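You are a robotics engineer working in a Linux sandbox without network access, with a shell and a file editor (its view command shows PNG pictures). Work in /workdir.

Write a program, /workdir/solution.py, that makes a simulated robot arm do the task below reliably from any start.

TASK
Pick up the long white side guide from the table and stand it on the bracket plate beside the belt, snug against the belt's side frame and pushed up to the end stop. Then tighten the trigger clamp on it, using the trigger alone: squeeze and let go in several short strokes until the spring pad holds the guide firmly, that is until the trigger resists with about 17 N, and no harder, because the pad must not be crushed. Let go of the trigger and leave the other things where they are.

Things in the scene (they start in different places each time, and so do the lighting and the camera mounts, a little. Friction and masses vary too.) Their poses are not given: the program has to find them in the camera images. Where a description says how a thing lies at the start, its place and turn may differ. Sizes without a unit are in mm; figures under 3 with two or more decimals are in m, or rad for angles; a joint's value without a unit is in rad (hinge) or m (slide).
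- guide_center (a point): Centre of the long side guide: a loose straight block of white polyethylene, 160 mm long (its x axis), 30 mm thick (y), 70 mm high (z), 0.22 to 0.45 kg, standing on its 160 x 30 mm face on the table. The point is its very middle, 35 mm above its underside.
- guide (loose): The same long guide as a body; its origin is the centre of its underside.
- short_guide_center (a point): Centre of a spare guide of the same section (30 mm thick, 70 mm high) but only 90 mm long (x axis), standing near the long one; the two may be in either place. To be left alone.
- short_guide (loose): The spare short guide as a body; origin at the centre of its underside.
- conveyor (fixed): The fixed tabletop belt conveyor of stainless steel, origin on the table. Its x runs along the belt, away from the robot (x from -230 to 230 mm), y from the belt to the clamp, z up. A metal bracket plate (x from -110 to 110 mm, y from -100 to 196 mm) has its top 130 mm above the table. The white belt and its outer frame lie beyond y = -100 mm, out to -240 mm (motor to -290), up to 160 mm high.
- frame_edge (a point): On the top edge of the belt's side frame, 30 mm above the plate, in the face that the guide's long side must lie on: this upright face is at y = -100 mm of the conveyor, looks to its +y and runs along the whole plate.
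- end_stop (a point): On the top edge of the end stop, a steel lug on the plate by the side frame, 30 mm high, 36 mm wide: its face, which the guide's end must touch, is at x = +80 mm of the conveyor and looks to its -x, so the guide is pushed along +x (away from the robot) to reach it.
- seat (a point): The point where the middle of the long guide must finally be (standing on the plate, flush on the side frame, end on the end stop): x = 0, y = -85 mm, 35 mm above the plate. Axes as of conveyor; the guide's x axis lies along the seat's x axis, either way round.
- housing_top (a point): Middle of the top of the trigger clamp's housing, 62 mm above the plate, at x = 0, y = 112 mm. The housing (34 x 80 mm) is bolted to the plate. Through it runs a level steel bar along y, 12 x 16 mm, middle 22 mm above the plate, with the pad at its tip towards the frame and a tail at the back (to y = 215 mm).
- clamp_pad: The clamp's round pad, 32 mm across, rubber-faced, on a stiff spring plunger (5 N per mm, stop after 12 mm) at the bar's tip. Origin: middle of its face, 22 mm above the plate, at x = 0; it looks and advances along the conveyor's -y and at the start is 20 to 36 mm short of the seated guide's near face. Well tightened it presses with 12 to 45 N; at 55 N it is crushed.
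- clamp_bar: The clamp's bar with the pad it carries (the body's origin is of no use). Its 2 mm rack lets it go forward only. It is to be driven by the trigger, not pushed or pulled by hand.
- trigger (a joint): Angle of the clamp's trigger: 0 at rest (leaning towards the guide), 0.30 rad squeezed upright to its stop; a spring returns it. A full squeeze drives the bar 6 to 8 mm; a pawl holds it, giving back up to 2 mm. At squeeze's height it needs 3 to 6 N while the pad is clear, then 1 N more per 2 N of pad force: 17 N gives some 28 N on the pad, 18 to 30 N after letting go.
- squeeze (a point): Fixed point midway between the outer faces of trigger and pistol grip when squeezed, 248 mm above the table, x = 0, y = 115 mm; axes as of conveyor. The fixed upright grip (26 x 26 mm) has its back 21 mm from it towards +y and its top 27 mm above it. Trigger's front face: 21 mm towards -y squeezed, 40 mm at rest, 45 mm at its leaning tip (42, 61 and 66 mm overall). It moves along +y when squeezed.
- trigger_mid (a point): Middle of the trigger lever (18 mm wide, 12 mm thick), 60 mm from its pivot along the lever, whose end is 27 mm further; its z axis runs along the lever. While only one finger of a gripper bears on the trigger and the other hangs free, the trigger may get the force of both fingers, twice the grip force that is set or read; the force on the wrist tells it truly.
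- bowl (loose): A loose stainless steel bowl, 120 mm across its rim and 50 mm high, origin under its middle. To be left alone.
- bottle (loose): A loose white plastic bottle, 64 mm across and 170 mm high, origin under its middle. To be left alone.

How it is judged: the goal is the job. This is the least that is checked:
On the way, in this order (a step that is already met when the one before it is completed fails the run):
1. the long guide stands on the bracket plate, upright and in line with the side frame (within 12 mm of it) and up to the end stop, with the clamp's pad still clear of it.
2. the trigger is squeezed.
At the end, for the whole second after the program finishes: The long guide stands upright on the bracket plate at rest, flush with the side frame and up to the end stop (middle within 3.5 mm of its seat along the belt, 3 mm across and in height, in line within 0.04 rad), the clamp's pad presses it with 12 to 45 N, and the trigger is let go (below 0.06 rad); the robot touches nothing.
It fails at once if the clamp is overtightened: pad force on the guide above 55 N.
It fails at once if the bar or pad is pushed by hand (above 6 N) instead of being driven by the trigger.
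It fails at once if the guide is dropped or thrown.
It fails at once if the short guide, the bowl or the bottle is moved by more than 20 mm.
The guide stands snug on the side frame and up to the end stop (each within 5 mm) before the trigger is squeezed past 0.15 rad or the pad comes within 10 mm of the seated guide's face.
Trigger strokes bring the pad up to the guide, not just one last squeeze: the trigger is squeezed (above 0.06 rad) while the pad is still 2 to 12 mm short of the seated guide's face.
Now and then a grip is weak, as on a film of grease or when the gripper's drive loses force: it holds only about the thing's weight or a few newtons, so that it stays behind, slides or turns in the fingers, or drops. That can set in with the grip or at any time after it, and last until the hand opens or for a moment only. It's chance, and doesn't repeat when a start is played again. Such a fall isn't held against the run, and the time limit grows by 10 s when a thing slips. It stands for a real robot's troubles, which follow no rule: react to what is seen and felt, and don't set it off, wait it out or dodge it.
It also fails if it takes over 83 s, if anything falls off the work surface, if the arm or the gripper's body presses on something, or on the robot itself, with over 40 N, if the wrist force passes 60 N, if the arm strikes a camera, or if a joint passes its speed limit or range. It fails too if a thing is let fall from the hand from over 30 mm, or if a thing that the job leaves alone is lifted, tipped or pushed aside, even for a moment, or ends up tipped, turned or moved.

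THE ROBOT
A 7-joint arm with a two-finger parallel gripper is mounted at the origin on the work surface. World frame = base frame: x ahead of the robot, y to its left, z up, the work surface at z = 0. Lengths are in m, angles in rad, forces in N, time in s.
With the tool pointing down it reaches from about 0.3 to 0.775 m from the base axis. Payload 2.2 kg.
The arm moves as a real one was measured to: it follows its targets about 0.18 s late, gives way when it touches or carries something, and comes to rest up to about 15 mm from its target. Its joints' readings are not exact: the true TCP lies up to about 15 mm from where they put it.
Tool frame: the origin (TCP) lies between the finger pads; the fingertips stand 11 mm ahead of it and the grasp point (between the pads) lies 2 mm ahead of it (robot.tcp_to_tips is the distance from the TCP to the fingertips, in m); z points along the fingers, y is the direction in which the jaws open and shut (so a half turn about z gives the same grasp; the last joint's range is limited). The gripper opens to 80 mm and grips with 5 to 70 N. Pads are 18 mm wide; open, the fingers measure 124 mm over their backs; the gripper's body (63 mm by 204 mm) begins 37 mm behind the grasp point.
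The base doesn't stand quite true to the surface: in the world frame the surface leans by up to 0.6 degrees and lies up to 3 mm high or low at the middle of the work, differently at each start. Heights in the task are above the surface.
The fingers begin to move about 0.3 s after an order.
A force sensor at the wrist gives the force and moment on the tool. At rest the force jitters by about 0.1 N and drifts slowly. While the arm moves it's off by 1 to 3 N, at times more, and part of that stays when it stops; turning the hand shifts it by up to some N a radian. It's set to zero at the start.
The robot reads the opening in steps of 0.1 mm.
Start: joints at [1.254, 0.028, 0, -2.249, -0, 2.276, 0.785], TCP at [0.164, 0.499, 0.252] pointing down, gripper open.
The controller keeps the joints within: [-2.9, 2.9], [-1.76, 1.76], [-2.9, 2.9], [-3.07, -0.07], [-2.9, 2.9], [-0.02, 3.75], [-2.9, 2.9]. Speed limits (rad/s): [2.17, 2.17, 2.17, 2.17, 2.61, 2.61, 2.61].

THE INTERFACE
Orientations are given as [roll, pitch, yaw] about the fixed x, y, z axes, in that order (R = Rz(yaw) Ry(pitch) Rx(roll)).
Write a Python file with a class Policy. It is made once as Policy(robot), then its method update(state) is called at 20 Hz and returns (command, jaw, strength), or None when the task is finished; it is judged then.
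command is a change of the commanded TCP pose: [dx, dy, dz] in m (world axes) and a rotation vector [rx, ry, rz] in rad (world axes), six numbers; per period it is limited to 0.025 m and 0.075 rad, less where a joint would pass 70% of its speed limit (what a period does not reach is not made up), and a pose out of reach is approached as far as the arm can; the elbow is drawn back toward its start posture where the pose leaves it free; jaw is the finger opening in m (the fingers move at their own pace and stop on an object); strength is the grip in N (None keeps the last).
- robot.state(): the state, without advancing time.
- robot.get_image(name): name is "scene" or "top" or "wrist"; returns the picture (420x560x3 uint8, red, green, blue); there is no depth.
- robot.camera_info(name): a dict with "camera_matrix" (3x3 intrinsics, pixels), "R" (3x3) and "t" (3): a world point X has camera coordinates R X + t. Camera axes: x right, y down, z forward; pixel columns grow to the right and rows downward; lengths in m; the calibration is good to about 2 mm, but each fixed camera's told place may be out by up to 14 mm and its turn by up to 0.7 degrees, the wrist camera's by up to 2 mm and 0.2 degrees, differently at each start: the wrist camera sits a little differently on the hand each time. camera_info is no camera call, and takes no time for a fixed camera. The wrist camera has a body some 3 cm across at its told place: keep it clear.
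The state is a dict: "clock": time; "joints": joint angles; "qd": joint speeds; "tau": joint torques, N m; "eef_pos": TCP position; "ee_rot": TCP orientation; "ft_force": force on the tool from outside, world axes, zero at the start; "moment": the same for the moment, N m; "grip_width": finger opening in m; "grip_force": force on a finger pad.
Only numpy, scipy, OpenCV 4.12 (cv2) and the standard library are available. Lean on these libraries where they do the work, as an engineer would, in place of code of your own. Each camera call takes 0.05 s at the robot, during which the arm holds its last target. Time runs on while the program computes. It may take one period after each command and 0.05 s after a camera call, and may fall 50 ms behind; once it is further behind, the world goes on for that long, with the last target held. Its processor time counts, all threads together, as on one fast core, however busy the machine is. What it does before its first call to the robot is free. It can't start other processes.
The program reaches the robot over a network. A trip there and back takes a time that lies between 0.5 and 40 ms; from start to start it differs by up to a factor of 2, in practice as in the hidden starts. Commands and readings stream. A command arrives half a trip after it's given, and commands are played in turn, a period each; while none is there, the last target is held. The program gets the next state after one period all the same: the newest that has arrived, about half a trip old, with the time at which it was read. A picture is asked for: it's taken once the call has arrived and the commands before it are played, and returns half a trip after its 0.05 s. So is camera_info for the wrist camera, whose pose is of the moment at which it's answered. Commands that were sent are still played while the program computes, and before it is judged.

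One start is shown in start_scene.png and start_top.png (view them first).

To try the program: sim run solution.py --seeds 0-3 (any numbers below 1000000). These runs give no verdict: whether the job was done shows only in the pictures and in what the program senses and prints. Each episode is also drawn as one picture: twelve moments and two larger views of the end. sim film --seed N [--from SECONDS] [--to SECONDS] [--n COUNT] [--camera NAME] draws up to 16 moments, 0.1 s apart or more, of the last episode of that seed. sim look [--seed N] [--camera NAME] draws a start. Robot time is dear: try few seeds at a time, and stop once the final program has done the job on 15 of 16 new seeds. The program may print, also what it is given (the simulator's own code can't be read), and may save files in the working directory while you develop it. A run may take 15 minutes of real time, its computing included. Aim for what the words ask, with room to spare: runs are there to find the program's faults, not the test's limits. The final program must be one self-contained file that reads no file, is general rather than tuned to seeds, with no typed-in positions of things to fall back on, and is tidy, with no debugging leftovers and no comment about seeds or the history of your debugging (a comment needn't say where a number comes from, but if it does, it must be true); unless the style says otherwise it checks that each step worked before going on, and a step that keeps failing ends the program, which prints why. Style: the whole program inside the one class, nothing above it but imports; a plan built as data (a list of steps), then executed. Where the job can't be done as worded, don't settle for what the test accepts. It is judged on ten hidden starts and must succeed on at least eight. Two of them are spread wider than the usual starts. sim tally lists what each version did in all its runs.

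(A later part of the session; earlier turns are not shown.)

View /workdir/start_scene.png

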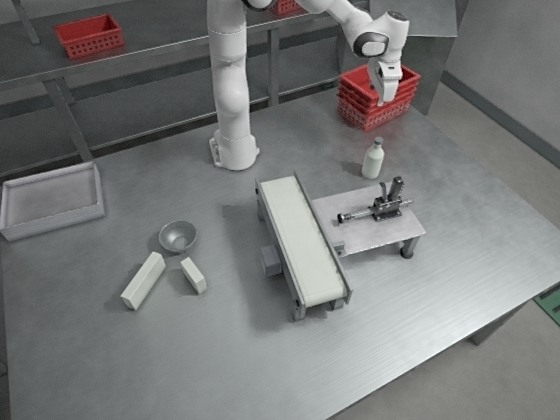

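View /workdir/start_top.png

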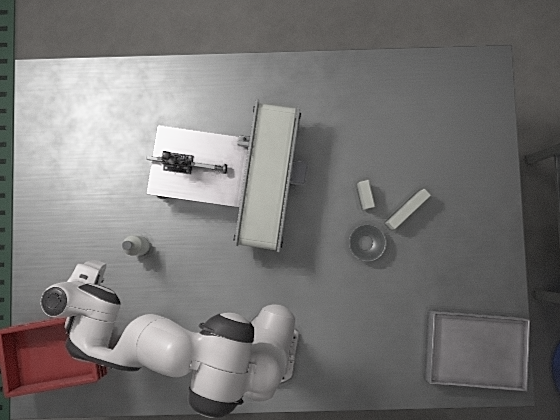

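```bash
cd /workdir; cat > edit1.py <<'E'
import re
s=open('solution.py').read()
def between(a,b,new):
    global s
    i=s.index(a);j=s.index(b,i);s=s[:i]+new+s[j:]
between('    A pose is (x','    """\n\n    # (step','''    A thing's pose is (x, y, z, yaw), at times followed by roll and pitch. The hand's pose is
    (x, y, z, yaw, lean): pointing down, but for a lean about its x axis. Units: m, rad, N, s.
''')
between('    # (step, step','    # The arm: mod','''    # (step, step to go on from when it fails). A step is a generator that yields once a period
    # and returns None if it worked, or else the reason why not.
    PLAN = [
        ("survey", "survey"),
        ("measure_conveyor", "survey"),
        ("find_lost_guide", "find_lost_guide"),
        ("measure_guide", "find_lost_guide"),
        ("make_room", "find_lost_guide"),
        ("grasp", "find_lost_guide"),
        ("carry", "find_lost_guide"),
        ("seat", "inspect_seat"),
        ("inspect_seat", "find_lost_guide"),
        ("straddle_trigger", "straddle_trigger"),
        ("tighten", "straddle_trigger"),
        ("withdraw", "withdraw"),
    ]
    TRIES = 3
    DT = 0.05

    # Sizes, and places in the conveyor's frame; extents are (x0, x1, y0, y1).
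    GUIDE = np.array([0.160, 0.030, 0.070])
    SPARE = np.array([0.090, 0.030, 0.070])
    BOWL_RADIUS, BOWL_HEIGHT = 0.060, 0.050
    PLATE_Z, BELT_Z, FRAME_Z, MOTOR_Z = 0.130, 0.152, 0.160, 0.105
    PLATE = (-0.110, 0.110, -0.100, 0.196)
    BELT = (-0.232, 0.232, -0.242, -0.100)
    MOTOR = (-0.007, 0.067, -0.290, -0.240)
    BAR = (-0.016, 0.016, -0.045, 0.215)
    CLAMP = (-0.017, 0.017, 0.066, 0.152)
    SOLIDS = [(BELT, FRAME_Z), (PLATE, PLATE_Z), (MOTOR, MOTOR_Z), (BAR, 0.168), (CLAMP, 0.275)]
    SEAT = np.array([0.0, -0.085, 0.130])
    SQUEEZE_Z, GRIP_BACK_Y, SQUEEZED_WIDTH, RESTING_WIDTH = 0.248, 0.136, 0.042, 0.067
    VIEWPOINT = np.array([0.020, 0.045, 0.410])

    # Handling.
    GRASP_Z = 0.054          # TCP above the guide's underside
    MAX_OFFSET = 0.036       # furthest from its middle that the guide is carried
    CARRY_Z = 0.262          # TCP height at which the held guide clears the belt
    HOLD_FORCE = 60.0
    STROKE_FORCE = 9.0       # harmless even if one finger alone gives the trigger twice this
    TRIGGER_FORCE = 17.0
    STROKE_OPENING = 0.076

''')
s=s.replace('''        self.goal = np.r_[self.pos, self.yaw]
''','''        self.goal = np.r_[self.pos, self.rot.as_euler("xyz")[2], 0]
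''').replace('''        self.yaw = state["ee_rot"][2]\n''','')
s=s.replace('''        self.zero = np.zeros(3)
''','''        self.zero = np.zeros(3)
        self.guide = None            # None whenever it is not known where the guide stands
        self.last_seen = None
''')
between('            self.free = np.eye(3)\n            if trouble is None','        print(f"Done','''            self.regain_position()
            if trouble is None:
                index += 1
                continue
            failures[name] += 1
            print(f"{self.clock:.1f} s, {name}: {trouble}")
            if failures[name] >= self.TRIES:
                print(f"Giving up: {name} keeps failing.")
                return
            index = names.index(fallback)
''')
between('        self.conveyor = pose\n        shift','    # ------------------------------------------------------------------ frames','''        self.conveyor = pose
        shift = (self.level(pose) - rough) * [1, 1, 1, 0]
        self.guide, self.spare, self.bowl = self.guide + shift, self.spare + shift, self.bowl + shift

    def find_lost_guide(self):
        """If the guide has slipped, look for it on table, belt and plate round where it was lost."""
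        if self.guide is not None:
            return None
        self.jaw = 0.08
        above = self.hand_at(np.r_[self.last_seen[:2], self.conveyor[2] + 0.40, self.conveyor[3]])
        above[:2] += 0.04 * self.axes()[:2, 0]
        yield from self.travel(above)
        yield from self.settle(0.01)
        found = []
        for support in 0, self.PLATE_Z, self.BELT_Z:
            view = self.look("wrist")
            if support == 0:
                self.hide_conveyor(view)
            for size in self.GUIDE, self.GUIDE[[0, 2, 1]]:
                top = self.rectangle(*self.extent(size), size[2])
                poses = self.scan(view, top, np.arange(0, np.pi, 0.07), 12, self.conveyor[2] + support, self.last_seen, 0.24)
                poses = [p for p in poses if self.support_at(p) == support]
                found += [(*self.search(view, self.block_edges(view, size, p), p, 0.004, 0.002, 0.04, 0.02, (-0.008, 0, 0.008)), size)
                          for p in poses[:4]]
        score, pose, size = max(found, key=lambda f: f[0], default=(0, None, None))
        if score < 0.45:
            return "the guide is not to be seen"
        if size[2] < self.GUIDE[2]:
            return "the guide lies on its side, and this program cannot stand it up"
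        self.guide = pose

    def measure_guide(self):
        """Fit the guide, and the spare if it stands close by, from right above."""
        yaw = self.choose_grasp().yaw
        yield from self.travel(self.hand_at(np.r_[self.guide[:3] + [0.003 * np.cos(yaw), 0.003 * np.sin(yaw), 0.23], yaw]))
        yield from self.settle(0.012)
        view, rough = self.look("wrist"), self.guide
        on_table = self.support_at(rough) == 0
        if on_table:
            self.hide_conveyor(view)
        share, self.guide = self.fit_block(view, self.GUIDE, rough, 0.036)
        if share < 0.55:
            return self.lose_guide(f"only {share:.0%} of the guide's edges fit", rough)
        if on_table and np.linalg.norm((self.spare - rough)[:2]) < 0.13:
            expected = np.r_[self.spare[:2] + (self.guide - rough)[:2], self.guide[2], self.spare[3]]
            share, pose = self.fit_block(view, self.SPARE, expected, 0.03, known_height=True)
            self.spare = pose if share > 0.7 else expected

    def make_room(self):
        """If the guide can neither be lifted nor held near its middle where it stands, drag it out."""
        hold = self.choose_grasp()
        if self.is_free(self.guide, hold):
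            return None
        goal = self.choose_drag(hold)
        if goal is None:
            return "there is no room to drag the guide into the open"
        trouble = yield from self.grasp()
        if trouble:
            return trouble
        start = self.guide.copy()
        yield from self.move([self.goal + np.r_[goal[:3] - start[:3], 0, 0]], speed=0.08, stop=self.bumped(15))
        yield from self.settle(0.006, timeout=0.5)
        self.guide = start + np.r_[(self.pos - self.hand_on(start, self.hold)[:3])[:2], 0, 0]
        yield from self.let_go()
        trouble = yield from self.measure_guide()
        return trouble or (None if self.is_free(self.guide, self.choose_grasp()) else "the guide is still hemmed in")

    def grasp(self):
        """Take the guide by its top and check that it is between the pads."""
        self.hold = self.choose_grasp()
        if self.hold.room < -0.002:
            return "the hand has no room at the guide"
        target = self.hand_on(self.guide, self.hold)
        self.jaw, self.strength = self.hold.opening, self.HOLD_FORCE
        roomy = self.hold.room > 0.02 and not self.hold.lean
        near = self.backed(target, 0.042)
        path = [near] if roomy else [self.backed(target, 0.15), near]
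        blocked = yield from self.move(path, speed=0.3 if roomy else 0.15, stop=self.bumped(12))
        if not blocked:
            yield from self.settle(0.002)
            blocked = yield from self.move([target], speed=0.07, stop=self.bumped(6))
        if blocked:
            yield from self.move([self.backed(self.goal, 0.12)])
            return "the hand met something on the way down"
        yield from self.settle(0.003, timeout=0.6)
        self.jaw = 0.0
        yield from self.wait_for_fingers()
        if not self.holding():
            yield from self.let_go()
            return self.lose_guide("the fingers did not close on the guide", self.guide)

    def carry(self):
        """Bring the guide over the gap between the side frame and the pad."""
        hover = self.hand_over(self.SEAT + [self.hold.offset - 0.018, 0.010, self.GRASP_Z])
        if np.linalg.norm((hover - self.goal)[:4] * [1, 1, 1, 0.1]) < 0.03:
            path = [hover + [0, 0, 0.008, 0, 0]]
        else:
            high = hover + [0, 0, self.CARRY_Z - self.PLATE_Z - self.GRASP_Z, 0, 0]
            path = [self.backed(self.goal, (high[2] - self.goal[2]) / np.cos(self.goal[4])), high, hover + [0, 0, 0.052, 0, 0]]
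        home, bumped = self.goal.copy(), self.bumped(16)
        stopped = yield from self.move(path, stop=lambda: bumped() or not self.holding())
        if not stopped:
            yield from self.settle(0.002)
        if not self.holding():
            return self.lose_guide("the guide slipped out of the hand", self.pos)
        if stopped:
            yield from self.move([np.r_[self.goal[:2], path[0][2] + 0.03, self.goal[3:]], self.backed(home, 0.25)])
            yield from self.move([home], speed=0.1, stop=self.bumped(6))
            yield from self.let_go()
            return self.lose_guide("the guide hit something and was put back", home)

    def seat(self):
        """Put the guide down, slide it to the side frame and on to the end stop, and let go."""
        standing = self.SEAT + [self.hold.offset, 0, self.GRASP_Z]
        low = self.goal.copy()
        low[2] = self.hand_over(standing)[2] + 0.003
        self.tare()
        yield from self.move([low], speed=0.05, stop=lambda: self.felt()[2] > 4)
        trouble = None
        for name, axis, push, slack in [("plate", 2, {2: -5}, 0.010),
                                        ("side frame", 1, {2: -4, 1: -7}, 0.012),
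                                        ("end stop", 0, {2: -4, 1: -4, 0: 9}, 0.017)]:
            beyond = lambda: np.sign(push[axis]) * (self.local()[axis] - standing[axis])
            met = yield from self.press(push, axis, lambda: beyond() > slack or not self.holding())
            if not met or beyond() < (-0.026 if axis == 2 else -slack):
                trouble = f"the guide did not come to rest on the {name}"
                break
        yield from self.let_go()
        return trouble

    def inspect_seat(self):
        """Check in the wrist camera that the guide stands at its seat."""
        self.jaw = 0.08
        yield from self.go_to_viewpoint()
        view, edges = self.look("wrist"), self.plate_edges(seated=True)
        share, pose = self.refine(view, edges, self.conveyor)
        if share > 0.6:
            self.conveyor = pose
        seat = self.on_conveyor(self.SEAT)
        share, self.guide = self.fit_block(view, self.GUIDE, np.r_[seat, self.conveyor[4:]], 0.024, known_height=True)
        if share < 0.6:
            return self.lose_guide("the guide is not to be seen near its seat", seat)
        along, across, _ = self.local(self.guide[:3]) - self.SEAT
        turn = self.wrap(self.guide[3] - self.conveyor[3])
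        report = f"the guide is {along * 1000:.1f} mm along, {across * 1000:.1f} mm across and {turn:.3f} rad from its seat"
        if abs(along) > 0.0025 or abs(across) > 0.0025 or abs(turn) > 0.025:
            return report
        print(f"Seated: {report}.")

    def straddle_trigger(self):
        """Measure the clamp from close above, then lower the open fingers round trigger and pistol grip."""
        self.jaw, self.strength = 0.08, self.STROKE_FORCE
        self.back = self.GRIP_BACK_Y
        middle = np.array([0, self.back - self.RESTING_WIDTH / 2, self.SQUEEZE_Z])
        yield from self.move([self.hand_over(middle + [0, 0, 0.065])])
        yield from self.settle(0.004)
        view, edges = self.look("wrist"), self.clamp_edges()
        _, pose = self.search(view, edges, self.conveyor, 0.012, 0.001, 0, 1, (-0.003, 0, 0.003))
        share, pose = self.refine(view, edges, pose, (4, 2), height_sigma=0.003)
        if share > 0.6:
            self.conveyor = pose
        yield from self.move([self.hand_over(middle + [0, 0, 0.048])])
        yield from self.settle(0.0015)
        if (yield from self.move([self.hand_over(middle)], speed=0.05, stop=self.bumped(5))):
            return "a finger met the clamp on the way down"
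        yield from self.settle(0.003, timeout=0.5)

    def tighten(self):
        """Stroke the trigger until it stands against TRIGGER_FORCE short of its stop."""
        stop_width = self.SQUEEZED_WIDTH
        for stroke in range(1, 15):
            yield from self.stroke(self.SQUEEZED_WIDTH - 0.003)
            if stroke == 1 and abs(self.width - stop_width) < 0.002:
                stop_width = self.width
            if self.width > stop_width + 0.0008:
                yield from self.squeeze()
            width, force = self.width, self.trigger_force()
            if stroke == 1 and abs(self.felt()[1]) < self.grip_force:
                self.back = self.local()[1] + width / 2
            yield from self.stroke(self.STROKE_OPENING)
            if width < self.SQUEEZED_WIDTH - 0.002:
                return "the fingers missed the trigger"
            if width > stop_width + 0.0015 and force > self.TRIGGER_FORCE - 1.5:
                print(f"Tight: the trigger stands against {force:.1f} N on stroke {stroke}.")
                return None
        return "the trigger never became firm"

    def withdraw(self):
        """Lift the open hand off the clamp."""
        self.jaw = 0.08
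        yield from self.settle(0.003, timeout=0.6)
        yield from self.move([self.backed(self.goal, 0.08)], speed=0.12)
        yield from self.settle(0.01)
        if self.local()[2] < self.SQUEEZE_Z + 0.05:
            return "the hand is not clear of the clamp"

    # ------------------------------------------------------------------ parts of steps

    def lose_guide(self, reason, place):
        self.guide, self.last_seen = None, place[:3].copy()
        return reason

    def go_to_viewpoint(self):
        yield from self.travel(self.hand_over(self.VIEWPOINT))
        yield from self.settle(0.012)

    def travel(self, target):
        """Move with an empty hand, keeping above the belt, and above the clamp on its side of the belt."""
        floor = lambda p: self.conveyor[2] + (0.32 if self.local(p[:3])[1] > -0.06 else 0.20)
        path, needed = [target], max(floor(self.goal), floor(target))
        if self.goal[2] < needed:
            path.insert(0, np.r_[self.goal[:2], needed, self.goal[3:]])
        yield from self.move(path, speed=0.4, overlap=0.3)

    def let_go(self):
        """Take the load off the arm, open the fingers and draw them back."""
        self.regain_position()
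        yield from self.wait(0.2)
        self.jaw = self.hold.opening
        yield from self.wait_for_fingers()
        yield from self.move([self.backed(self.goal, 0.05)], speed=0.15)

    def stroke(self, opening):
        """Run the fingers to an opening while the hand keeps the rear finger at the pistol grip."""
        self.regain_position()
        self.strength = self.STROKE_FORCE
        closing = opening < self.width
        ramp = np.linspace(self.width, opening, 11 if closing else 8)[1:]
        widths = deque(maxlen=4)
        for tick in range(40):
            self.jaw = ramp[min(tick, len(ramp) - 1)]
            coming = ramp[np.clip(tick - 3, 0, len(ramp) - 1)]
            if closing:
                y = self.back - max(coming, self.width - 0.010, self.SQUEEZED_WIDTH) / 2
            else:
                y = self.back - coming / 2 + 0.003 * min(1, tick / len(ramp))
            self.goal += np.clip(self.hand_over([0, y, self.SQUEEZE_Z]) - self.goal, -0.003, 0.003)
            yield
            widths.append(self.width)
            if tick > len(ramp) + 3 and (np.ptp(widths) < 0.0003 if closing else self.width > opening - 0.004):
                break
        if not closing:
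            self.tare()

    def squeeze(self):
        """Raise the force on the trigger while the hand yields, so that both fingers share the load."""
        self.free = np.zeros((3, 3))
        self.jaw = 0.03
        widths = deque(maxlen=7)
        for _ in range(70):
            felt = self.felt()
            self.goal[:3] += self.axes() @ np.clip(felt * [0.00004, 0.0001, 0.00002], -0.0006, 0.0006)
            self.strength = np.clip(self.TRIGGER_FORCE + 0.4 + min(felt[1], 3) / 2, 5, self.strength + 0.6)
            yield
            widths.append(self.width)
            steady = len(widths) == widths.maxlen and np.ptp(widths) < 0.00025
            if steady and abs(self.trigger_force() - self.TRIGGER_FORCE) < 1:
                return

    def trigger_force(self):
        """The fingers share twice the grip force; the wrist feels the difference between them."""
        return self.grip_force - self.felt()[1] / 2

    def holding(self):
        return abs(self.width - self.GUIDE[1]) < 0.004

    # ------------------------------------------------------------------ choosing a grasp

    def hand_on(self, guide, hold):
        shift = [hold.offset * np.cos(hold.yaw), hold.offset * np.sin(hold.yaw), self.GRASP_Z]
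        return np.r_[guide[:3] + shift, hold.yaw, hold.lean]

    def hand_shape(self, opening):
        """Points on the fingers, the body and the camera, in a frame at the TCP with z up."""
        edges = []
        for z, thickness in (-0.011, 0.013), (0.016, 0.018), (0.035, 0.022):
            edges += self.rectangle(-0.011, 0.011, -opening / 2 - thickness, opening / 2 + thickness, z)
        for z in np.arange(0.035, 0.126, 0.015):
            edges += self.rectangle(-0.032, 0.032, -0.102, 0.102, z)
        for z in 0.064, 0.085, 0.105:
            edges += self.rectangle(0.032, 0.087, -0.028, 0.008, z)
        return self.sample(edges, 0.016)[0]

    def choose_grasp(self, guide=None):
        """The most central and upright grasp that leaves the hand room."""
        guide = self.guide if guide is None else guide
        bearing = np.arctan2(guide[1], guide[0])
        yaws = [a for a in self.wrap(guide[3]) + np.pi * np.arange(-1, 2) if -1.9 < a - bearing < 3.3]
        holds = []
        for yaw, offset, lean, narrow in itertools.product(
                yaws, np.arange(-6, 7) * 0.011, (0, 0.15, -0.15, 0.3, -0.3, 0.4, -0.4), (0, 0.008)):
            cost = (abs(offset) + 0.1 * (abs(offset) > self.MAX_OFFSET) + 0.2 * abs(lean) + 2 * narrow
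                    + 0.008 * abs(yaw - self.conveyor[3]))
            holds.append(SimpleNamespace(cost=cost, yaw=yaw, offset=offset, lean=lean,
                                         opening=round(0.050 + 0.025 * abs(lean) - narrow, 3)))
        shapes, best = {}, None
        for hold in sorted(holds, key=lambda h: h.cost):
            if best and hold.cost > best.cost:
                break
            if hold.opening not in shapes:
                shapes[hold.opening] = self.hand_shape(hold.opening)
            hold.room = self.room(self.apply(self.frame(np.r_[self.hand_on(guide, hold), 0]), shapes[hold.opening]))
            hold.cost += 5 * max(0, 0.014 - hold.room) + 30 * max(0, 0.005 - hold.room)
            if best is None or hold.cost < best.cost:
                best = hold
        return best

    def is_free(self, guide, hold):
        """Whether the guide can be lifted straight up with this grasp."""
        clear = self.support_at(guide) > 0 or self.gap_to_conveyor(self.footprint(guide, self.GUIDE)) > 0.006
        return clear and abs(hold.offset) <= self.MAX_OFFSET

    def choose_drag(self, hold):
        """The nearest place on the table from which the guide can be lifted, and to which the way is open."""
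        outline = self.footprint(self.guide, self.GUIDE) + [0, 0, 0.03]
        hand = self.apply(self.frame(np.r_[self.hand_on(self.guide, hold), 0]), self.hand_shape(0.03))
        for distance, angle in itertools.product(np.arange(0.03, 0.16, 0.02), np.array([0, 4, 1, -1, 3, -3, 2, -2]) * np.pi / 4):
            way = distance * np.array([np.cos(hold.yaw + angle), np.sin(hold.yaw + angle), 0])
            goal = self.guide + np.r_[way, 0]
            if self.gap_to_conveyor(self.footprint(goal, self.GUIDE)) < 0.02:
                continue
            swept = lambda points: np.vstack([points + u * way for u in np.linspace(0.2, 1, 5)])
            if (self.room(swept(hand)) >= min(hold.room, 0.012) and self.gap_to_loose(swept(outline)) > 0.012
                    and self.gap(swept(outline), self.level(self.conveyor), self.MOTOR, self.MOTOR_Z) > 0.005
                    and self.is_free(goal, self.choose_grasp(goal))):
                return goal
        return None

    def room(self, points):
        return min(self.gap_to_conveyor(points), self.gap_to_loose(points))

    def gap_to_conveyor(self, points):
        pose = self.level(self.conveyor)
        return min(self.gap(points, pose, extent, top) for extent, top in self.SOLIDS)

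    def gap_to_loose(self, points):
        to_bowl = np.maximum(np.linalg.norm(points[:, :2] - self.bowl[:2], axis=1) - self.BOWL_RADIUS,
                             points[:, 2] - self.bowl[2] - self.BOWL_HEIGHT).min()
        return min(to_bowl, self.gap(points, self.spare, self.extent(self.SPARE), self.SPARE[2]))

    def support_at(self, pose):
        """Height of what lies under a pose: the belt, the plate or the table."""
        x, y, _ = self.local(pose[:3])
        for (x0, x1, y0, y1), height in (self.BELT, self.BELT_Z), (self.PLATE, self.PLATE_Z):
            if x0 < x < x1 and y0 < y < y1 and pose[2] - self.conveyor[2] > self.PLATE_Z / 2:
                return height
        return 0

    @staticmethod
    def gap(points, pose, extent, top):
        """Least signed distance from points to an upright box at a pose."""
        c, s = np.cos(pose[3]), np.sin(pose[3])
        p = (points[:, :2] - pose[:2]) @ np.array([[c, -s], [s, c]])
        out = np.c_[np.maximum(extent[::2] - p, p - extent[1::2]), points[:, 2] - pose[2] - top]
        return (np.linalg.norm(np.maximum(out, 0), axis=1) + np.minimum(out.max(1), 0)).min()

    @staticmethod
    def extent(size):
        return -size[0] / 2, size[0] / 2, -size[1] / 2, size[1] / 2

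    def footprint(self, pose, size):
        return self.apply(self.frame(pose), self.sample(self.rectangle(*self.extent(size), 0), 0.005)[0])

''')
s=s.replace("self.gap(self.footprint(short, self.SPARE), long, self.extent(self.GUIDE)) > -0.004","self.gap(self.footprint(short, self.SPARE), long, self.extent(self.GUIDE), 1) > -0.004")
between('    def height_of','    def axes','''    def hand_over(self, point):
        return self.hand_at(self.on_conveyor(point))

    @staticmethod
    def hand_at(pose):
        return np.r_[pose[:4], 0]

    def backed(self, hand, distance):
        """A hand pose drawn back along the fingers."""
        return hand - np.r_[self.attitude(hand).apply([0, 0, distance]), 0, 0]

    @staticmethod
    def attitude(hand):
        return Rotation.from_euler("xyz", [np.pi + hand[4], 0, hand[3]])

''')
between('    @staticmethod\n    def pointing_down','    def wait_for_fingers','''    def servo(self):
        """The command that follows the goal, with joint friction fed forward and the rest trimmed out."""
        due = np.mean(list(self.trail)[:5], axis=0)      # where the lagging arm should be by now
        error = np.r_[self.free @ (due[:3] - self.pos), (self.attitude(due) * self.rot.inv()).as_rotvec()]
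        change = np.r_[(self.goal - self.trail[-1])[:3],
                       (self.attitude(self.goal) * self.attitude(self.trail[-1]).inv()).as_rotvec()]
        calm = np.exp(-np.linalg.norm((self.goal - self.trail[0]) * [1, 1, 1, 0.2, 0.2]) / 0.02)
        self.trail.append(self.goal.copy())
        J = self.jacobian()
        drive = np.linalg.pinv(J) @ (change + 0.07 * calm * error)
        self.slip = np.clip(self.slip + drive / (0.4 * self.STICTION), -1, 1)
        limit = np.repeat([0.005, 0.02], 3)
        self.trim = np.clip(self.trim + 0.08 * calm * np.clip(error, -limit, limit), -3 * limit, 3 * limit)
        extra = self.trim + J @ (self.STICTION * self.slip)
        step = self.goal[:3] + extra[:3] - self.sent_pos
        turn = (Rotation.from_rotvec(extra[3:]) * self.attitude(self.goal) * self.sent_rot.inv()).as_rotvec()
        step *= 0.024 / max(np.linalg.norm(step), 0.024)
        turn *= 0.072 / max(np.linalg.norm(turn), 0.072)
        self.sent_pos, self.sent_rot = self.sent_pos + step, Rotation.from_rotvec(turn) * self.sent_rot
        return np.r_[step, turn]

    def move(self, path, speed=0.3, overlap=0.2, stop=None):
        """Glide through hand poses, each leg starting shortly before the last ends. True if stopped early."""
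        start = self.goal.copy()
        legs = np.diff([start, *path], axis=0)
        lengths, turns = np.linalg.norm(legs[:, :3], axis=1), np.linalg.norm(legs[:, 3:], axis=1)
        spans = np.max([1.5 * lengths / speed, 1.5 * turns / 1.2, np.sqrt(6 * lengths / 1.2)], axis=0) + self.DT
        begins = np.r_[0, np.cumsum(spans[:-1] - overlap * np.minimum(spans[:-1], spans[1:]))]
        for t in np.arange(self.DT, begins[-1] + spans[-1] + self.DT, self.DT):
            u = np.clip((t - begins) / spans, 0, 1)
            self.goal = start + (u * u * (3 - 2 * u)) @ legs
            yield
            if stop and stop():
                self.goal = self.trail[2].copy()
                return True
        return False

    def settle(self, tolerance, timeout=1.3):
        """Wait until the hand is at rest at its goal; height may be out by more."""
        for tick in range(round(timeout / self.DT)):
            yield
            still = np.linalg.norm(self.jacobian()[:3] @ self.joint_speeds) < 0.010
            if tick > 2 and still and np.linalg.norm((self.goal[:3] - self.pos) * [1, 1, 0.4]) < tolerance:
                return

    def wait(self, seconds):
        yield from range(round(seconds / self.DT))

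''')
s=s.replace("np.clip(0.0001 * (wanted + felt[list(push)]), -0.0006, 0.0006)","np.clip(0.00018 * (wanted + felt[list(push)]), -0.001, 0.001)")
between('        self.goal[:3] -= (np.eye','    # ------------------------------------------------------------------ seeing','''        slack = np.r_[(np.eye(3) - self.free) @ (self.pos - self.goal[:3]), 0, 0]
        self.goal = self.goal + slack
        self.free = np.eye(3)

''')
s=s.replace('''(self.MOTOR, (0.08, 0.14))''','''(self.MOTOR, (0.05, self.MOTOR_Z))''')
s=s.replace('''    @staticmethod
    def rectangle(''','''    def clamp_edges(self):
        """Edges seen from just above the trigger: clamp's foot, pistol grip, trigger's tip, plate."""
        return self.plate_edges(seated=True)[2:] + [
            ((-0.110, -0.060, self.PLATE_Z), (-0.110, 0.060, self.PLATE_Z)),
            ((-0.008, 0.135, 0.273), (0.008, 0.135, 0.273)), ((-0.006, 0.068, 0.271), (0.006, 0.068, 0.271))]

    @staticmethod
    def rectangle(''')
s=s.replace('''count, z=0.0):
        """The best few poses of a set of level edges anywhere within reach."""
        cell, corner, (nx, ny) = 0.003, np.array([0.15, -0.75]), (235, 430)
''','''count, z=0.0, centre=(0.5, -0.1), reach=(0.35, 0.65)):
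        """The best few poses of a set of level edges in an area, by default the one before the arm."""
        cell, corner = 0.003, np.subtract(centre[:2], reach)
        nx, ny = (np.multiply(reach, [2, 2]) / cell).astype(int)
''')
s=s.replace("self.frame(np.r_[pose[:3], yaw])","self.frame(np.r_[pose[:3], yaw, pose[4:]])").replace("np.r_[pose[:3] + shifts[score.argmax()], yaw])","np.r_[pose[:3] + shifts[score.argmax()], yaw, pose[4:]])")
s=s.replace("prior = np.r_[pose[2], 0, 0]","prior = pose[[2, 4, 5]]")
s=s.replace('''        up = [0, 0, size[2]]
        return share, np.r_[self.apply(self.frame(pose), up) - up, pose[3]]''','''        up = [0, 0, size[2] / 2 if known_height else size[2]]
        return share, np.r_[self.apply(self.frame(pose), up) - up, pose[3]]''')
open('solution.py','w').write(s)
E
python3 edit1.py; sed -i 's/s.on_conveyor(\[0,-.05,.31\])/s.hand_over([0,-.03,.31])/' devtail.py; sed -i 's/c.pointing_down(g\[3\])/c.attitude(g)/' tr.py
sed -i 's/not c.can_lift(c.guide) or s<3/g.lean or s<2/; s/,c.can_lift(c.guide))/,c.is_free(c.guide,g) or c.choose_drag(g))/; s/round(v,3) for/round(float(v),3) for/' t4.py; OMP_NUM_THREADS=1 python3 t4.py; ./dev.sh 1,2,12,18
```

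```text
0 1.59 0.15 [ 0.118 -0.256  0.   ] {'cost': 0.199, 'yaw': -1.702, 'offset': 0.066, 'lean': 0.0, 'opening': 0.05, 'room': 0.01} [ 0.642 -0.318  0.     1.44 ]
1 1.14 0.0 [-0.263 -0.697  0.   ] {'cost': 0.006, 'yaw': 0.98, 'offset': 0.0, 'lean': 0.0, 'opening': 0.05, 'room': 0.068} True
11 1.38 0.03 [-0.021 -0.365  0.   ] {'cost': 0.07, 'yaw': -0.602, 'offset': 0.0, 'lean': 0.3, 'opening': 0.058, 'room': 0.013} True
31 1.61 0.01 [-0.034 -0.533  0.   ] {'cost': 0.034, 'yaw': 1.45, 'offset': -0.022, 'lean': 0.0, 'opening': 0.05, 'room': 0.019} True
57 1.7 0.0 [-0.127 -0.416  0.   ] {'cost': 0.018, 'yaw': -0.942, 'offset': -0.011, 'lean': 0.0, 'opening': 0.05, 'room': 0.015} True
60 1.83 0.04 [-0.025 -0.35   0.   ] {'cost': 0.082, 'yaw': 0.0, 'offset': 0.0, 'lean': 0.4, 'opening': 0.06, 'room': 0.018} True
73 1.79 0.11 [-0.127 -0.317  0.   ] {'cost': 0.231, 'yaw': 0.63, 'offset': -0.033, 'lean': 0.4, 'opening': 0.06, 'room': 0.003} True
75 1.77 0.01 [-0.125 -0.559  0.   ] {'cost': 0.046, 'yaw': -0.082, 'offset': 0.0, 'lean': 0.0, 'opening': 0.042, 'room': 0.008} True
seed 1: ran (67.57 s, 1.46 s of it while the program computed)
  peaks (forces smoothed over 0.04 s; joint_speed as a share of its limit): {'wrist_N': 9.29, 'joint_speed': 0.43}
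  printed:
    data/run_1799224657152076.pkl
        0.0-  0.0 survey r=None loc=[-306.1  335.4  249.7] err=[ 0. -0.  0.] F=[-0.  0.  0.] w=80.5 g=0.0
        fit 1.0 [ 0.5767  0.2277  0.0091  0.2804 -0.0116 -0.0102]
        0.0-  3.9 measure_conveyor r=None loc=[  4.   78.8 400.5] err=[-1.7  2.2 -1.3] F=[-0.4  0.4 -0.4] w=80.1 g=0.0
        3.9-  3.9 find_lost_guide r=None loc=[  4.   78.8 400.5] err=[-1.7  2.2 -1.3] F=[-0.4  0.4 -0.4] w=80.1 g=0.0
        fit 0.81 [ 0.4901 -0.5286  0.0094  0.9996 -0.0047  0.0279]
        3.9-  8.3 measure_guide r=None loc=[-271.2 -695.1  225.2] err=[-2.2 -1.7  0.4] F=[-0.4  0.3 -0. ] w=80.1 g=0.0
        8.3-  8.3 make_room r=None loc=[-271.2 -695.1  225.2] err=[-2.2 -1.7  0.4] F=[-0.4  0.3 -0. ] w=80.1 g=0.0
        8.3- 13.1 grasp r=None loc=[-291.6 -701.8   48. ] err=[-0.8 -0.1 -1.1] F=[-0.3  0.4 -0. ] w=29.6 g=59.9
       13.1- 19.1 carry r=None loc=[-14.6 -77.9 236. ] err=[ 3.4 -1.4  0.1] F=[-0.  -0.3 -3.1] w=29.6 g=59.9
       20.6- 21.7 press r=True loc=[-17.5 -75.2 182.1] err=[ 0.5 -0.1  7.3] F=[-0.9  0.1  4.2] w=29.6 g=59.9
       21.7- 23.0 press r=True loc=[-17.8 -83.9 181.9] err=[-3.  11.3  5. ] F=[-1.8  6.   4.8] w=29.6 g=59.9
       23.0- 24.2 press r=True loc=[ -9.7 -84.  183.4] err=[-16.1   4.3   6.9] F=[-7.7  4.2  5.8] w=29.6 g=59.8
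       24.2- 25.8 let_go r=None loc=[ -5.7 -85.1 225.9] err=[ 3.6  0.3 -7.5] F=[ 0.2 -0.2  3. ] w=50.0 g=0.0
       19.1- 25.8 seat r=None loc=[ -5.7 -85.1 225.9] err=[ 3.6  0.3 -7.5] F=[ 0.2 -0.2  3. ] w=50.0 g=0.0
        fit 0.98 [ 0.5763  0.2264  0.007   0.2795 -0.0104 -0.0075]
        fit 0.8 [ 0.5969  0.1428  0.1367  0.2794 -0.0163 -0.0081]
       25.8- 28.0 inspect_seat r=the guide is -2.6 mm along, -1.9 mm across and -0.000 rad from its seat loc=[ 19.   44.4 411.8] err=[-0.  -2.3 -0.3] F=[0.3 0.2 3.3] w=80.1 g=0.0
    28.0 s, inspect_seat: the guide is -2.6 mm along, -1.9 mm across and -0.000 rad from its seat
       28.0- 28.0 find_lost_guide r=None loc=[ 19.   44.4 411.8] err=[-0.  -2.3 -0.3] F=[0.3 0.2 3.3] w=80.1 g=0.0
        fit 0.91 [ 0.5914  0.1442  0.1347  0.2793 -0.001   0.0042]
       28.0- 29.9 measure_guide r=None loc=[  7.  -87.9 360.1] err=[4.2 2.7 1.3] F=[0.1 0.3 3.3] w=80.1 g=0.0
       29.9- 29.9 make_room r=None loc=[  7.  -87.9 360.1] err=[4.2 2.7 1.3] F=[0.1 0.3 3.3] w=80.1 g=0.0
       29.9- 34.6 grasp r=None loc=[-37.6 -81.9 181.3] err=[0.9 3.6 0.2] F=[ 0.1  0.6 -0.5] w=29.6 g=60.0
       34.6- 35.8 carry r=None loc=[-51.2 -76.4 189.3] err=[ 0.1 -1.4 -2.7] F=[ 0.  -0.7 -2.6] w=29.6 g=60.0
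       36.1- 37.8 press r=True loc=[-52.  -75.  181.4] err=[-0.9 -0.3 13.6] F=[-1.2 -0.2  4.4] w=29.6 g=60.0
       37.8- 39.1 press r=True loc=[-51.6 -81.7 181.3] err=[-4.6 14.   9.9] F=[-0.9  6.   4.2] w=29.6 g=60.0
       39.1- 40.6 press r=True loc=[-37.1 -82.  181.8] err=[-14.3   9.1   8.6] F=[-7.5  3.4  4.7] w=29.6 g=60.0
       40.6- 42.2 let_go r=None loc=[-30.3 -82.3 225.9] err=[ 6.2  2.  -5.9] F=[-0.8 -0.1  4. ] w=50.0 g=0.0
       35.8- 42.2 seat r=None loc=[-30.3 -82.3 225.9] err=[ 6.2  2.  -5.9] F=[-0.8 -0.1  4. ] w=50.0 g=0.0
        fit 0.97 [ 0.5761  0.2261  0.0068  0.2791 -0.0097 -0.0079]
        fit 0.81 [ 0.597   0.1429  0.137   0.2817 -0.0147 -0.0106]
    Seated: the guide is -2.1 mm along, -1.5 mm across and 0.003 rad from its seat.
       42.2- 44.4 inspect_seat r=None loc=[ 21.3  43.6 410.7] err=[ 1.4 -1.7  0.6] F=[-0.2  0.2  3.2] w=80.1 g=0.0
        fit 0.99 [ 0.575   0.2306  0.0085  0.2799 -0.0035 -0.0108]
       44.4- 49.6 straddle_trigger r=None loc=[-2.000e-01  1.026e+02  2.468e+02] err=[-0.2  0.  -1.2] F=[-0.3  0.1 -0.1] w=80.1 g=0.0
       49.6- 50.6 stroke r=None loc=[  2.4 115.7 249.4] err=[2.1 1.4 1.4] F=[ 3.2 -0.8  1.1] w=41.9 g=9.0
       51.4- 52.4 stroke r=None loc=[ -0.7 115.8 248.1] err=[-0.7 -0.1  0.1] F=[ 0.1 -1.7  0.2] w=41.9 g=9.0
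       53.0- 54.0 stroke r=None loc=[  0.  115.8 249.1] err=[-0.   0.1  1.1] F=[ 2.4 -1.1 -0. ] w=41.9 g=9.0
       54.8- 55.8 stroke r=None loc=[ -0.8 115.8 248.9] err=[-0.8 -0.1  0.8] F=[ 1.1 -0.7  0.3] w=41.9 g=9.0
       56.5- 57.5 stroke r=None loc=[ -0.8 115.8 248.4] err=[-0.8 -0.1  0.4] F=[ 1.5 -0.9 -0.1] w=41.9 g=9.0
       58.1- 59.0 stroke r=None loc=[ -0.9 110.7 248.8] err=[ 0.5 -5.   0.8] F=[ 1.6 -2.1  0.8] w=52.1 g=8.4
       59.0- 60.2 squeeze r=None loc=[ -0.9 115.  248.9] err=[-4.  -2.9  1.2] F=[ 3.   0.7 -0.2] w=43.2 g=17.7
       60.9- 61.6 stroke r=None loc=[  0.6 108.1 248.3] err=[ 1.9 -4.5  0.4] F=[ 1.  -3.1  0.1] w=57.4 g=8.3
       61.6- 62.9 squeeze r=None loc=[  0.6 109.  248.3] err=[-1.7 -4.2  0.9] F=[ 4.3  0.7 -1.3] w=55.2 g=16.5
    Tight: the trigger stands against 16.1 N on stroke 7.
       49.6- 63.5 tighten r=None loc=[  1.2 104.1 247.8] err=[ 0.5  2.7 -0.2] F=[0. 0. 0.] w=72.5 g=0.0
       63.5- 65.0 withdraw r=None loc=[ -2.2 101.4 332.8] err=[-3.  -0.8  4.7] F=[ 0.3 -0.1  0.3] w=80.1 g=0.0
    Done at 66.1 s.
seed 2: ran (50.68 s, 1.47 s of it while the program computed)
  peaks (forces smoothed over 0.04 s; joint_speed as a share of its limit): {'wrist_N': 10.76, 'joint_speed': 0.46}
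  printed:
    data/run_1799224657294610.pkl
        0.0-  0.0 survey r=None loc=[-468.5  187.6  249.7] err=[ 0. -0.  0.] F=[-0.  0.  0.] w=80.5 g=0.0
        fit 0.96 [ 0.5678  0.189   0.0096 -0.233   0.0019 -0.0185]
        0.0-  4.3 measure_conveyor r=None loc=[ 26.6  60.  398.8] err=[-1.4  2.6 -1.1] F=[0.  0.  0.1] w=80.1 g=0.0
        4.3-  4.3 find_lost_guide r=None loc=[ 26.6  60.  398.8] err=[-1.4  2.6 -1.1] F=[0.  0.  0.1] w=80.1 g=0.0
        fit 0.92 [ 0.5102 -0.4334  0.0048  0.6415 -0.0031  0.0013]
        fit 0.79 [ 4.865e-01 -3.452e-01  1.200e-03  2.120e-02 -2.670e-02 -3.000e-04]
        4.3-  7.9 measure_guide r=None loc=[ 104.4 -599.4  229.5] err=[3.9 6.2 0.3] F=[-0.2 -0.4  0.2] w=80.1 g=0.0
        7.9-  7.9 make_room r=None loc=[ 104.4 -599.4  229.5] err=[3.9 6.2 0.3] F=[-0.2 -0.4  0.2] w=80.1 g=0.0
        7.9- 12.7 grasp r=None loc=[  87.3 -618.2   47.6] err=[-1.1  0.7 -1.2] F=[-0.6  0.5 -0. ] w=29.7 g=59.7
       12.7- 18.0 carry r=None loc=[-12.9 -74.9 235.6] err=[ 4.  -1.  -0.3] F=[ 0.1 -0.4 -4. ] w=29.7 g=59.7
       19.6- 21.0 press r=True loc=[-17.5 -75.1 181.9] err=[ 0.5 -0.3  9.8] F=[-0.9 -0.   4. ] w=29.7 g=59.7
       21.0- 22.3 press r=True loc=[-14.6 -81.2 181.8] err=[ 6.6 12.9  5.1] F=[-0.8  6.   4.5] w=29.6 g=59.6
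       22.3- 23.8 press r=True loc=[-10.3 -80.8 183.8] err=[-15.7  12.    6.8] F=[-7.7  4.   5.3] w=29.6 g=59.6
       23.8- 25.3 let_go r=None loc=[ -7.3 -78.6 217.9] err=[  2.8   1.5 -15.8] F=[-0.  -0.2  2.9] w=50.0 g=0.0
       18.0- 25.3 seat r=None loc=[ -7.3 -78.6 217.9] err=[  2.8   1.5 -15.8] F=[-0.  -0.2  2.9] w=50.0 g=0.0
        fit 0.94 [ 0.5686  0.1884  0.0085 -0.2353  0.001  -0.0202]
        fit 0.97 [ 0.5438  0.1052  0.1366 -0.2498 -0.0089 -0.0007]
    Seated: the guide is -2.1 mm along, -1.2 mm across and -0.015 rad from its seat.
       25.3- 27.6 inspect_seat r=None loc=[ 20.5  41.9 411.8] err=[ 0.1 -3.2  0.8] F=[ 0.2 -0.1  3.9] w=80.1 g=0.0
        fit 0.98 [ 0.5679  0.1921  0.0097 -0.2323  0.008  -0.0195]
       27.6- 33.2 straddle_trigger r=None loc=[ -0.  102.3 246.8] err=[-0.  -0.2 -1.2] F=[-0.1 -0.3 -0.3] w=80.1 g=0.0
       33.2- 34.3 stroke r=None loc=[  2.3 116.7 249.5] err=[2.6 1.1 1.6] F=[ 5.3  3.  -0.4] w=41.9 g=9.0
       35.0- 36.0 stroke r=None loc=[ -0.5 116.7 248.7] err=[-0.5  0.2  0.7] F=[ 5.9  3.8 -0.7] w=41.9 g=9.0
       36.7- 37.8 stroke r=None loc=[ -0.7 116.7 249.1] err=[-0.7  0.3  1.1] F=[ 6.3  3.2 -0.2] w=41.9 g=9.0
       38.5- 39.5 stroke r=None loc=[ -1.2 116.7 248.8] err=[-1.1  0.4  0.8] F=[ 6.2  2.9 -0. ] w=41.9 g=9.0
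       40.2- 41.2 stroke r=None loc=[ -1.  112.5 249. ] err=[-2.  -3.8  1. ] F=[5.2 2.6 0.3] w=50.3 g=8.6
       41.2- 42.1 squeeze r=None loc=[ -0.9 116.8 249.2] err=[-5.3 -3.7  1. ] F=[3.  1.8 0.8] w=41.7 g=18.3
       42.8- 43.5 stroke r=None loc=[ -0.5 108.8 249.7] err=[-1.6 -4.6  1.6] F=[ 3.2 -0.8  1.4] w=58.0 g=8.2
       43.5- 45.1 squeeze r=None loc=[ -0.4 110.5 249.8] err=[-6.4 -5.3  0.9] F=[2.1 0.5 1.5] w=54.3 g=16.5
    Tight: the trigger stands against 16.3 N on stroke 6.
       33.2- 45.7 tighten r=None loc=[  0.4 104.9 246.7] err=[ 0.9  2.1 -1.3] F=[0. 0. 0.] w=72.4 g=0.0
       45.7- 47.6 withdraw r=None loc=[ -2.6 100.1 325.5] err=[-4.7 -2.1 -2.5] F=[-0.2  0.4  0.1] w=80.1 g=0.0
    Done at 49.3 s.
seed 12: ran (82.16 s, 1.77 s of it while the program computed)
  peaks (forces smoothed over 0.04 s; joint_speed as a share of its limit): {'wrist_N': 10.22, 'joint_speed': 0.58}
  printed:
    data/run_1799224656954080.pkl
        0.0-  0.0 survey r=None loc=[-434.3  262.6  249.7] err=[ 0. -0.  0.] F=[0.1 0.  0. ] w=80.5 g=0.0
        fit 0.95 [ 0.5504  0.1375  0.0119 -0.1806 -0.0138 -0.0285]
        0.0-  4.2 measure_conveyor r=None loc=[ 14.2  55.3 397.6] err=[-1.3  1.6 -1.1] F=[-0.5  0.3  0. ] w=80.1 g=0.0
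        4.2-  4.2 find_lost_guide r=None loc=[ 14.2  55.3 397.6] err=[-1.3  1.6 -1.1] F=[-0.5  0.3  0. ] w=80.1 g=0.0
        fit 0.87 [ 0.4149 -0.3792  0.0105  1.0321  0.0129  0.0093]
        4.2-  7.4 measure_guide r=None loc=[ -22.6 -515.   226.5] err=[2.  4.8 2.9] F=[ 0.  -0.2  0.5] w=80.1 g=0.0
        7.4-  7.4 make_room r=None loc=[ -22.6 -515.   226.5] err=[2.  4.8 2.9] F=[ 0.  -0.2  0.5] w=80.1 g=0.0
        7.4- 11.8 grasp r=None loc=[ -38.7 -532.3   47.2] err=[-0.7  0.8  0.8] F=[-1.3  0.7  2.4] w=29.7 g=59.7
       11.8- 16.6 carry r=None loc=[-14.4 -75.8 230.8] err=[ 2.2 -0.6 -5.1] F=[ 1.1 -0.5 -6.5] w=29.7 g=59.7
       18.2- 19.1 press r=True loc=[-17.3 -75.1 184. ] err=[ 0.7 -0.2  7.5] F=[-0.9 -0.4  4. ] w=29.7 g=59.7
       19.1- 20.4 press r=True loc=[-14.8 -82.7 183.8] err=[ 5.3 11.2  5.6] F=[-1.4  5.9  4.9] w=29.6 g=59.5
       20.4- 21.9 press r=True loc=[ -7.8 -82.6 185.2] err=[-14.7   9.1   7. ] F=[-7.5  3.6  5.4] w=29.7 g=59.5
       21.9- 23.4 let_go r=None loc=[ -3.1 -81.1 222.3] err=[  3.9   1.4 -12.8] F=[0.1 0.2 4.7] w=50.0 g=0.0
       16.6- 23.4 seat r=None loc=[ -3.1 -81.1 222.3] err=[  3.9   1.4 -12.8] F=[0.1 0.2 4.7] w=50.0 g=0.0
        fit 0.95 [ 0.5508  0.1369  0.0105 -0.1816 -0.0147 -0.0279]
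        fit 0.74 [ 0.5315  0.0547  0.1417 -0.2084 -0.0022 -0.0051]
       23.4- 25.6 inspect_seat r=the guide is -0.6 mm along, -1.1 mm across and -0.027 rad from its seat loc=[ 19.2  43.  412.3] err=[-0.5 -2.   0.8] F=[-0.3 -0.5  4.6] w=80.1 g=0.0
    25.6 s, inspect_seat: the guide is -0.6 mm along, -1.1 mm across and -0.027 rad from its seat
       25.6- 25.6 find_lost_guide r=None loc=[ 19.2  43.  412.3] err=[-0.5 -2.   0.8] F=[-0.3 -0.5  4.6] w=80.1 g=0.0
        fit 0.95 [ 5.264e-01  5.650e-02  1.307e-01 -1.914e-01 -5.000e-04 -7.800e-03]
       25.6- 27.4 measure_guide r=None loc=[ 12.6 -87.4 360.4] err=[4.1 1.5 0.6] F=[ 0.3 -0.2  4.2] w=80.1 g=0.0
       27.4- 27.4 make_room r=None loc=[ 12.6 -87.4 360.4] err=[4.1 1.5 0.6] F=[ 0.3 -0.2  4.2] w=80.1 g=0.0
       27.4- 31.7 grasp r=None loc=[ -5.4 -82.2 172.4] err=[ 0.5  3.7 -0.9] F=[-0.7  2.3 -0.4] w=31.7 g=54.9
       31.7- 32.8 carry r=None loc=[-16.9 -74.5 188.3] err=[ 1.1  0.4 -3.7] F=[ 0.7 -2.1 -3.9] w=31.7 g=54.9
       33.0- 34.7 press r=True loc=[-19.4 -75.2 174.2] err=[-1.2 -0.1 10.2] F=[-1.  -0.4  4.3] w=31.7 g=54.7
       34.7- 35.9 press r=True loc=[-16.8 -84.7 174. ] err=[3.3 9.6 4. ] F=[2.  5.9 3.6] w=31.7 g=55.1
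       35.9- 37.5 press r=True loc=[ -4.6 -84.9 174.1] err=[-13.3   9.6   5.5] F=[-7.7  3.4  5.3] w=31.7 g=54.8
       37.5- 39.0 let_go r=None loc=[  1.5 -83.4 210. ] err=[  5.4   1.1 -13.9] F=[-0.3 -0.8  4.5] w=46.0 g=0.0
       32.8- 39.0 seat r=None loc=[  1.5 -83.4 210. ] err=[  5.4   1.1 -13.9] F=[-0.3 -0.8  4.5] w=46.0 g=0.0
        fit 0.95 [ 0.5507  0.137   0.0103 -0.1833 -0.0128 -0.0277]
        fit 0.74 [ 0.5322  0.0583  0.1414 -0.1987 -0.0012 -0.0012]
       39.0- 41.1 inspect_seat r=the guide is -0.2 mm along, 2.6 mm across and -0.015 rad from its seat loc=[ 19.9  44.5 410.7] err=[-0.3 -1.2  0.6] F=[ 0.1 -0.1  4.4] w=80.1 g=0.0
    41.1 s, inspect_seat: the guide is -0.2 mm along, 2.6 mm across and -0.015 rad from its seat
       41.1- 41.1 find_lost_guide r=None loc=[ 19.9  44.5 410.7] err=[-0.3 -1.2  0.6] F=[ 0.1 -0.1  4.4] w=80.1 g=0.0
        fit 0.95 [ 0.5274  0.0608  0.1323 -0.1808  0.0067 -0.0074]
       41.1- 43.0 measure_guide r=None loc=[ 13.  -82.7 360.4] err=[4.3 1.9 0.5] F=[ 0.5 -0.2  4.1] w=80.1 g=0.0
       43.0- 43.0 make_room r=None loc=[ 13.  -82.7 360.4] err=[4.3 1.9 0.5] F=[ 0.5 -0.2  4.1] w=80.1 g=0.0
       43.0- 47.8 grasp r=None loc=[-24.4 -80.  175.7] err=[ 2.5  1.5 -0.1] F=[-0.4  0.3  0.2] w=29.6 g=59.9
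       47.8- 49.4 carry r=None loc=[-39.4 -74.8 191.9] err=[ 0.4  0.2 -0.1] F=[ 0.7 -0.2 -4.2] w=29.6 g=59.9
       49.5- 51.0 press r=True loc=[-41.6 -75.  175.9] err=[-1.3  0.2  9.6] F=[-1.2 -0.3  4.1] w=29.6 g=59.9
       51.0- 52.4 press r=True loc=[-38.5 -81.8 175.7] err=[ 4.3 14.2 10.3] F=[-1.7  6.   5.6] w=29.6 g=59.8
       52.4- 54.1 press r=True loc=[-24.  -82.1 175.7] err=[-13.8  10.5   8.6] F=[-7.7  4.   5.3] w=29.6 g=59.8
       54.1- 55.6 let_go r=None loc=[-17.  -80.4 214.4] err=[  6.3   1.1 -11.1] F=[0.  0.6 3.7] w=50.0 g=0.0
       49.4- 55.6 seat r=None loc=[-17.  -80.4 214.4] err=[  6.3   1.1 -11.1] F=[0.  0.6 3.7] w=50.0 g=0.0
        fit 0.97 [ 0.5505  0.1366  0.0101 -0.1831 -0.0146 -0.0281]
        fit 0.76 [ 0.531   0.0532  0.1412 -0.1996 -0.0034 -0.0049]
    Seated: the guide is -0.5 mm along, -2.3 mm across and -0.016 rad from its seat.
       55.6- 57.9 inspect_seat r=None loc=[ 21.1  43.4 411.6] err=[ 0.6 -1.4  1.5] F=[-0.3 -0.1  4.2] w=80.1 g=0.0
        fit 0.93 [ 0.5505  0.1404  0.0114 -0.176  -0.0064 -0.0258]
       57.9- 63.4 straddle_trigger r=None loc=[  0.7 102.6 246.9] err=[ 0.8 -0.  -1.1] F=[-0.  -0.1 -0. ] w=80.1 g=0.0
       63.4- 64.4 stroke r=None loc=[  2.3 115.9 249.4] err=[2.4 0.5 1.4] F=[ 5.9  1.1 -0.5] w=41.9 g=9.1
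       65.1- 66.1 stroke r=None loc=[-2.000e-01  1.160e+02  2.493e+02] err=[-0.2  0.2  1.3] F=[5.5 2.3 0.2] w=41.9 g=9.1
       66.8- 67.8 stroke r=None loc=[ -0.6 116.  249.3] err=[-0.6  0.2  1.3] F=[ 6.   3.4 -0.1] w=41.9 g=9.1
       68.5- 69.5 stroke r=None loc=[ -0.9 116.  249. ] err=[-0.9  0.3  1. ] F=[ 5.6  3.8 -0.4] w=41.9 g=9.1
       70.2- 71.2 stroke r=None loc=[ -0.9 116.  249.1] err=[-0.9  0.3  1.1] F=[ 5.7  2.4 -0.5] w=42.0 g=9.1
       71.9- 72.7 stroke r=None loc=[ -0.9 109.4 249. ] err=[-1.7 -4.7  1. ] F=[ 5.8  1.9 -1.1] w=55.1 g=8.4
       72.7- 74.2 squeeze r=None loc=[ -0.8 115.8 249.2] err=[-6.8 -3.4  1. ] F=[3.  0.8 0.6] w=42.2 g=17.8
       74.9- 75.6 stroke r=None loc=[ -0.4 107.8 249.9] err=[-1.3 -4.7  1.9] F=[ 1.6 -2.6  1.7] w=58.3 g=8.1
       75.6- 77.0 squeeze r=None loc=[ -0.4 108.2 249.9] err=[-5.1 -5.1  1.5] F=[2.7 0.1 1.2] w=57.3 g=16.1
    Tight: the trigger stands against 16.0 N on stroke 7.
       63.4- 77.6 tighten r=None loc=[  0.3 103.8 247.8] err=[ 0.7  1.8 -0.2] F=[0. 0. 0.] w=73.6 g=0.0
       77.6- 79.1 withdraw r=None loc=[ -0.8 100.1 331.1] err=[-3.1 -0.6  3.1] F=[-0.1  0.  -0.2] w=80.1 g=0.0
    Done at 80.7 s.
seed 18: ran (47.48 s, 1.4 s of it while the program computed)
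  peaks (forces smoothed over 0.04 s; joint_speed as a share of its limit): {'wrist_N': 10.57, 'joint_speed': 0.5}
  printed:
    data/run_1799224657066210.pkl
        0.0-  0.0 survey r=None loc=[-454.5  259.5  249.7] err=[-0.  0.  0.] F=[-0.   0.  -0.1] w=80.5 g=0.0
        fit 0.91 [ 0.5476  0.1119  0.0123 -0.2414  0.0007 -0.027 ]
        0.0-  4.3 measure_conveyor r=None loc=[ 14.1  61.9 396.3] err=[-1.3  1.6 -1.1] F=[ 0.5  0.5 -0.4] w=80.1 g=0.0
        4.3-  4.3 find_lost_guide r=None loc=[ 14.1  61.9 396.3] err=[-1.3  1.6 -1.1] F=[ 0.5  0.5 -0.4] w=80.1 g=0.0
        fit 1.0 [ 0.4551 -0.4752  0.0081  0.6634 -0.0301  0.0381]
        4.3-  7.7 measure_guide r=None loc=[  69.6 -566.4  228.3] err=[ 4.2  6.2 -0.2] F=[0.5 0.4 0.1] w=80.1 g=0.0
        7.7-  7.7 make_room r=None loc=[  69.6 -566.4  228.3] err=[ 4.2  6.2 -0.2] F=[0.5 0.4 0.1] w=80.1 g=0.0
        7.7- 12.4 grasp r=None loc=[  51.  -588.5   47.6] err=[-0.8  0.5 -1.2] F=[-0.4  0.2 -0.6] w=29.7 g=59.5
       12.4- 17.6 carry r=None loc=[-14.3 -74.8 235. ] err=[ 2.3 -0.4 -1. ] F=[ 0.5  0.1 -3.6] w=29.7 g=59.5
       19.2- 20.4 press r=True loc=[-17.  -74.9 180.3] err=[ 1.1 -0.2  7.6] F=[-0.5 -0.5  4.1] w=29.7 g=59.5
       20.4- 21.6 press r=True loc=[-14.9 -81.3 180.1] err=[ 6.  11.   5.1] F=[-1.1  6.   4.5] w=29.7 g=59.4
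       21.6- 23.0 press r=True loc=[-10.5 -81.3 181.7] err=[-14.6   9.5   6.6] F=[-7.6  3.7  5.5] w=29.7 g=59.4
       23.0- 24.6 let_go r=None loc=[ -6.1 -79.3 225.2] err=[ 3.6  1.1 -6.5] F=[-0.6 -0.8  4.2] w=50.0 g=0.0
       17.6- 24.6 seat r=None loc=[ -6.1 -79.3 225.2] err=[ 3.6  1.1 -6.5] F=[-0.6 -0.8  4.2] w=50.0 g=0.0
        fit 0.96 [ 0.5481  0.1105  0.0123 -0.2429 -0.0015 -0.0288]
        fit 0.82 [ 0.5232  0.0283  0.1418 -0.2431 -0.0134 -0.0413]
    Seated: the guide is -2.1 mm along, -0.5 mm across and -0.000 rad from its seat.
       24.6- 26.9 inspect_seat r=None loc=[ 20.1  42.7 410.7] err=[-0.5 -2.6  0.6] F=[ 0.  -0.3  4.2] w=80.1 g=0.0
        fit 0.92 [ 0.5475  0.1134  0.0137 -0.2345  0.0019 -0.0229]
       26.9- 32.5 straddle_trigger r=None loc=[  0.8 102.8 246.9] err=[ 0.9  0.1 -1.1] F=[-0.  -0.1  0.1] w=80.1 g=0.0
       32.5- 33.5 stroke r=None loc=[  2.5 117.  249.6] err=[2.8 1.4 1.6] F=[ 5.8  2.  -0.2] w=41.9 g=9.0
       34.2- 35.2 stroke r=None loc=[ -0.8 117.1 249.1] err=[-0.8  0.4  1.1] F=[ 5.1  2.8 -0.6] w=41.9 g=9.0
       35.9- 36.9 stroke r=None loc=[ -0.8 117.1 249.6] err=[-0.8  0.3  1.6] F=[4.6 3.2 0.4] w=41.9 g=9.0
       37.6- 38.7 stroke r=None loc=[ -1.3 114.1 248.8] err=[-1.9 -2.5  0.7] F=[ 4.8  1.1 -0.1] w=48.0 g=8.7
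       38.7- 39.6 squeeze r=None loc=[ -1.2 117.2 248.9] err=[-4.8 -1.9  1. ] F=[2.8 1.  0.1] w=41.6 g=17.9
       40.3- 41.0 stroke r=None loc=[-1.000e-01  1.090e+02  2.494e+02] err=[-1.2 -4.7  1.4] F=[ 1.8 -2.4  1.9] w=58.2 g=8.3
       41.0- 42.3 squeeze r=None loc=[-1.000e-01  1.121e+02  2.494e+02] err=[-5.  -3.5  1.4] F=[ 2.7 -0.6  1.6] w=52.1 g=16.2
    Tight: the trigger stands against 16.5 N on stroke 5.
       32.5- 43.0 tighten r=None loc=[  0.8 105.1 246.1] err=[ 1.3  1.9 -1.9] F=[0. 0. 0.] w=72.5 g=0.0
       43.0- 44.5 withdraw r=None loc=[ -1.7 101.  331.8] err=[-4.1 -1.2  3.7] F=[-0.1 -0.1  0.6] w=80.1 g=0.0
    Done at 46.1 s.
seed 1 drawn, picture: /workdir/pics/film_92_1.png
seed 2 drawn, picture: /workdir/pics/film_92_2.png
seed 12 drawn, picture: /workdir/pics/film_92_12.png
seed 18 drawn, picture: /workdir/pics/film_92_18.png
4 run
```

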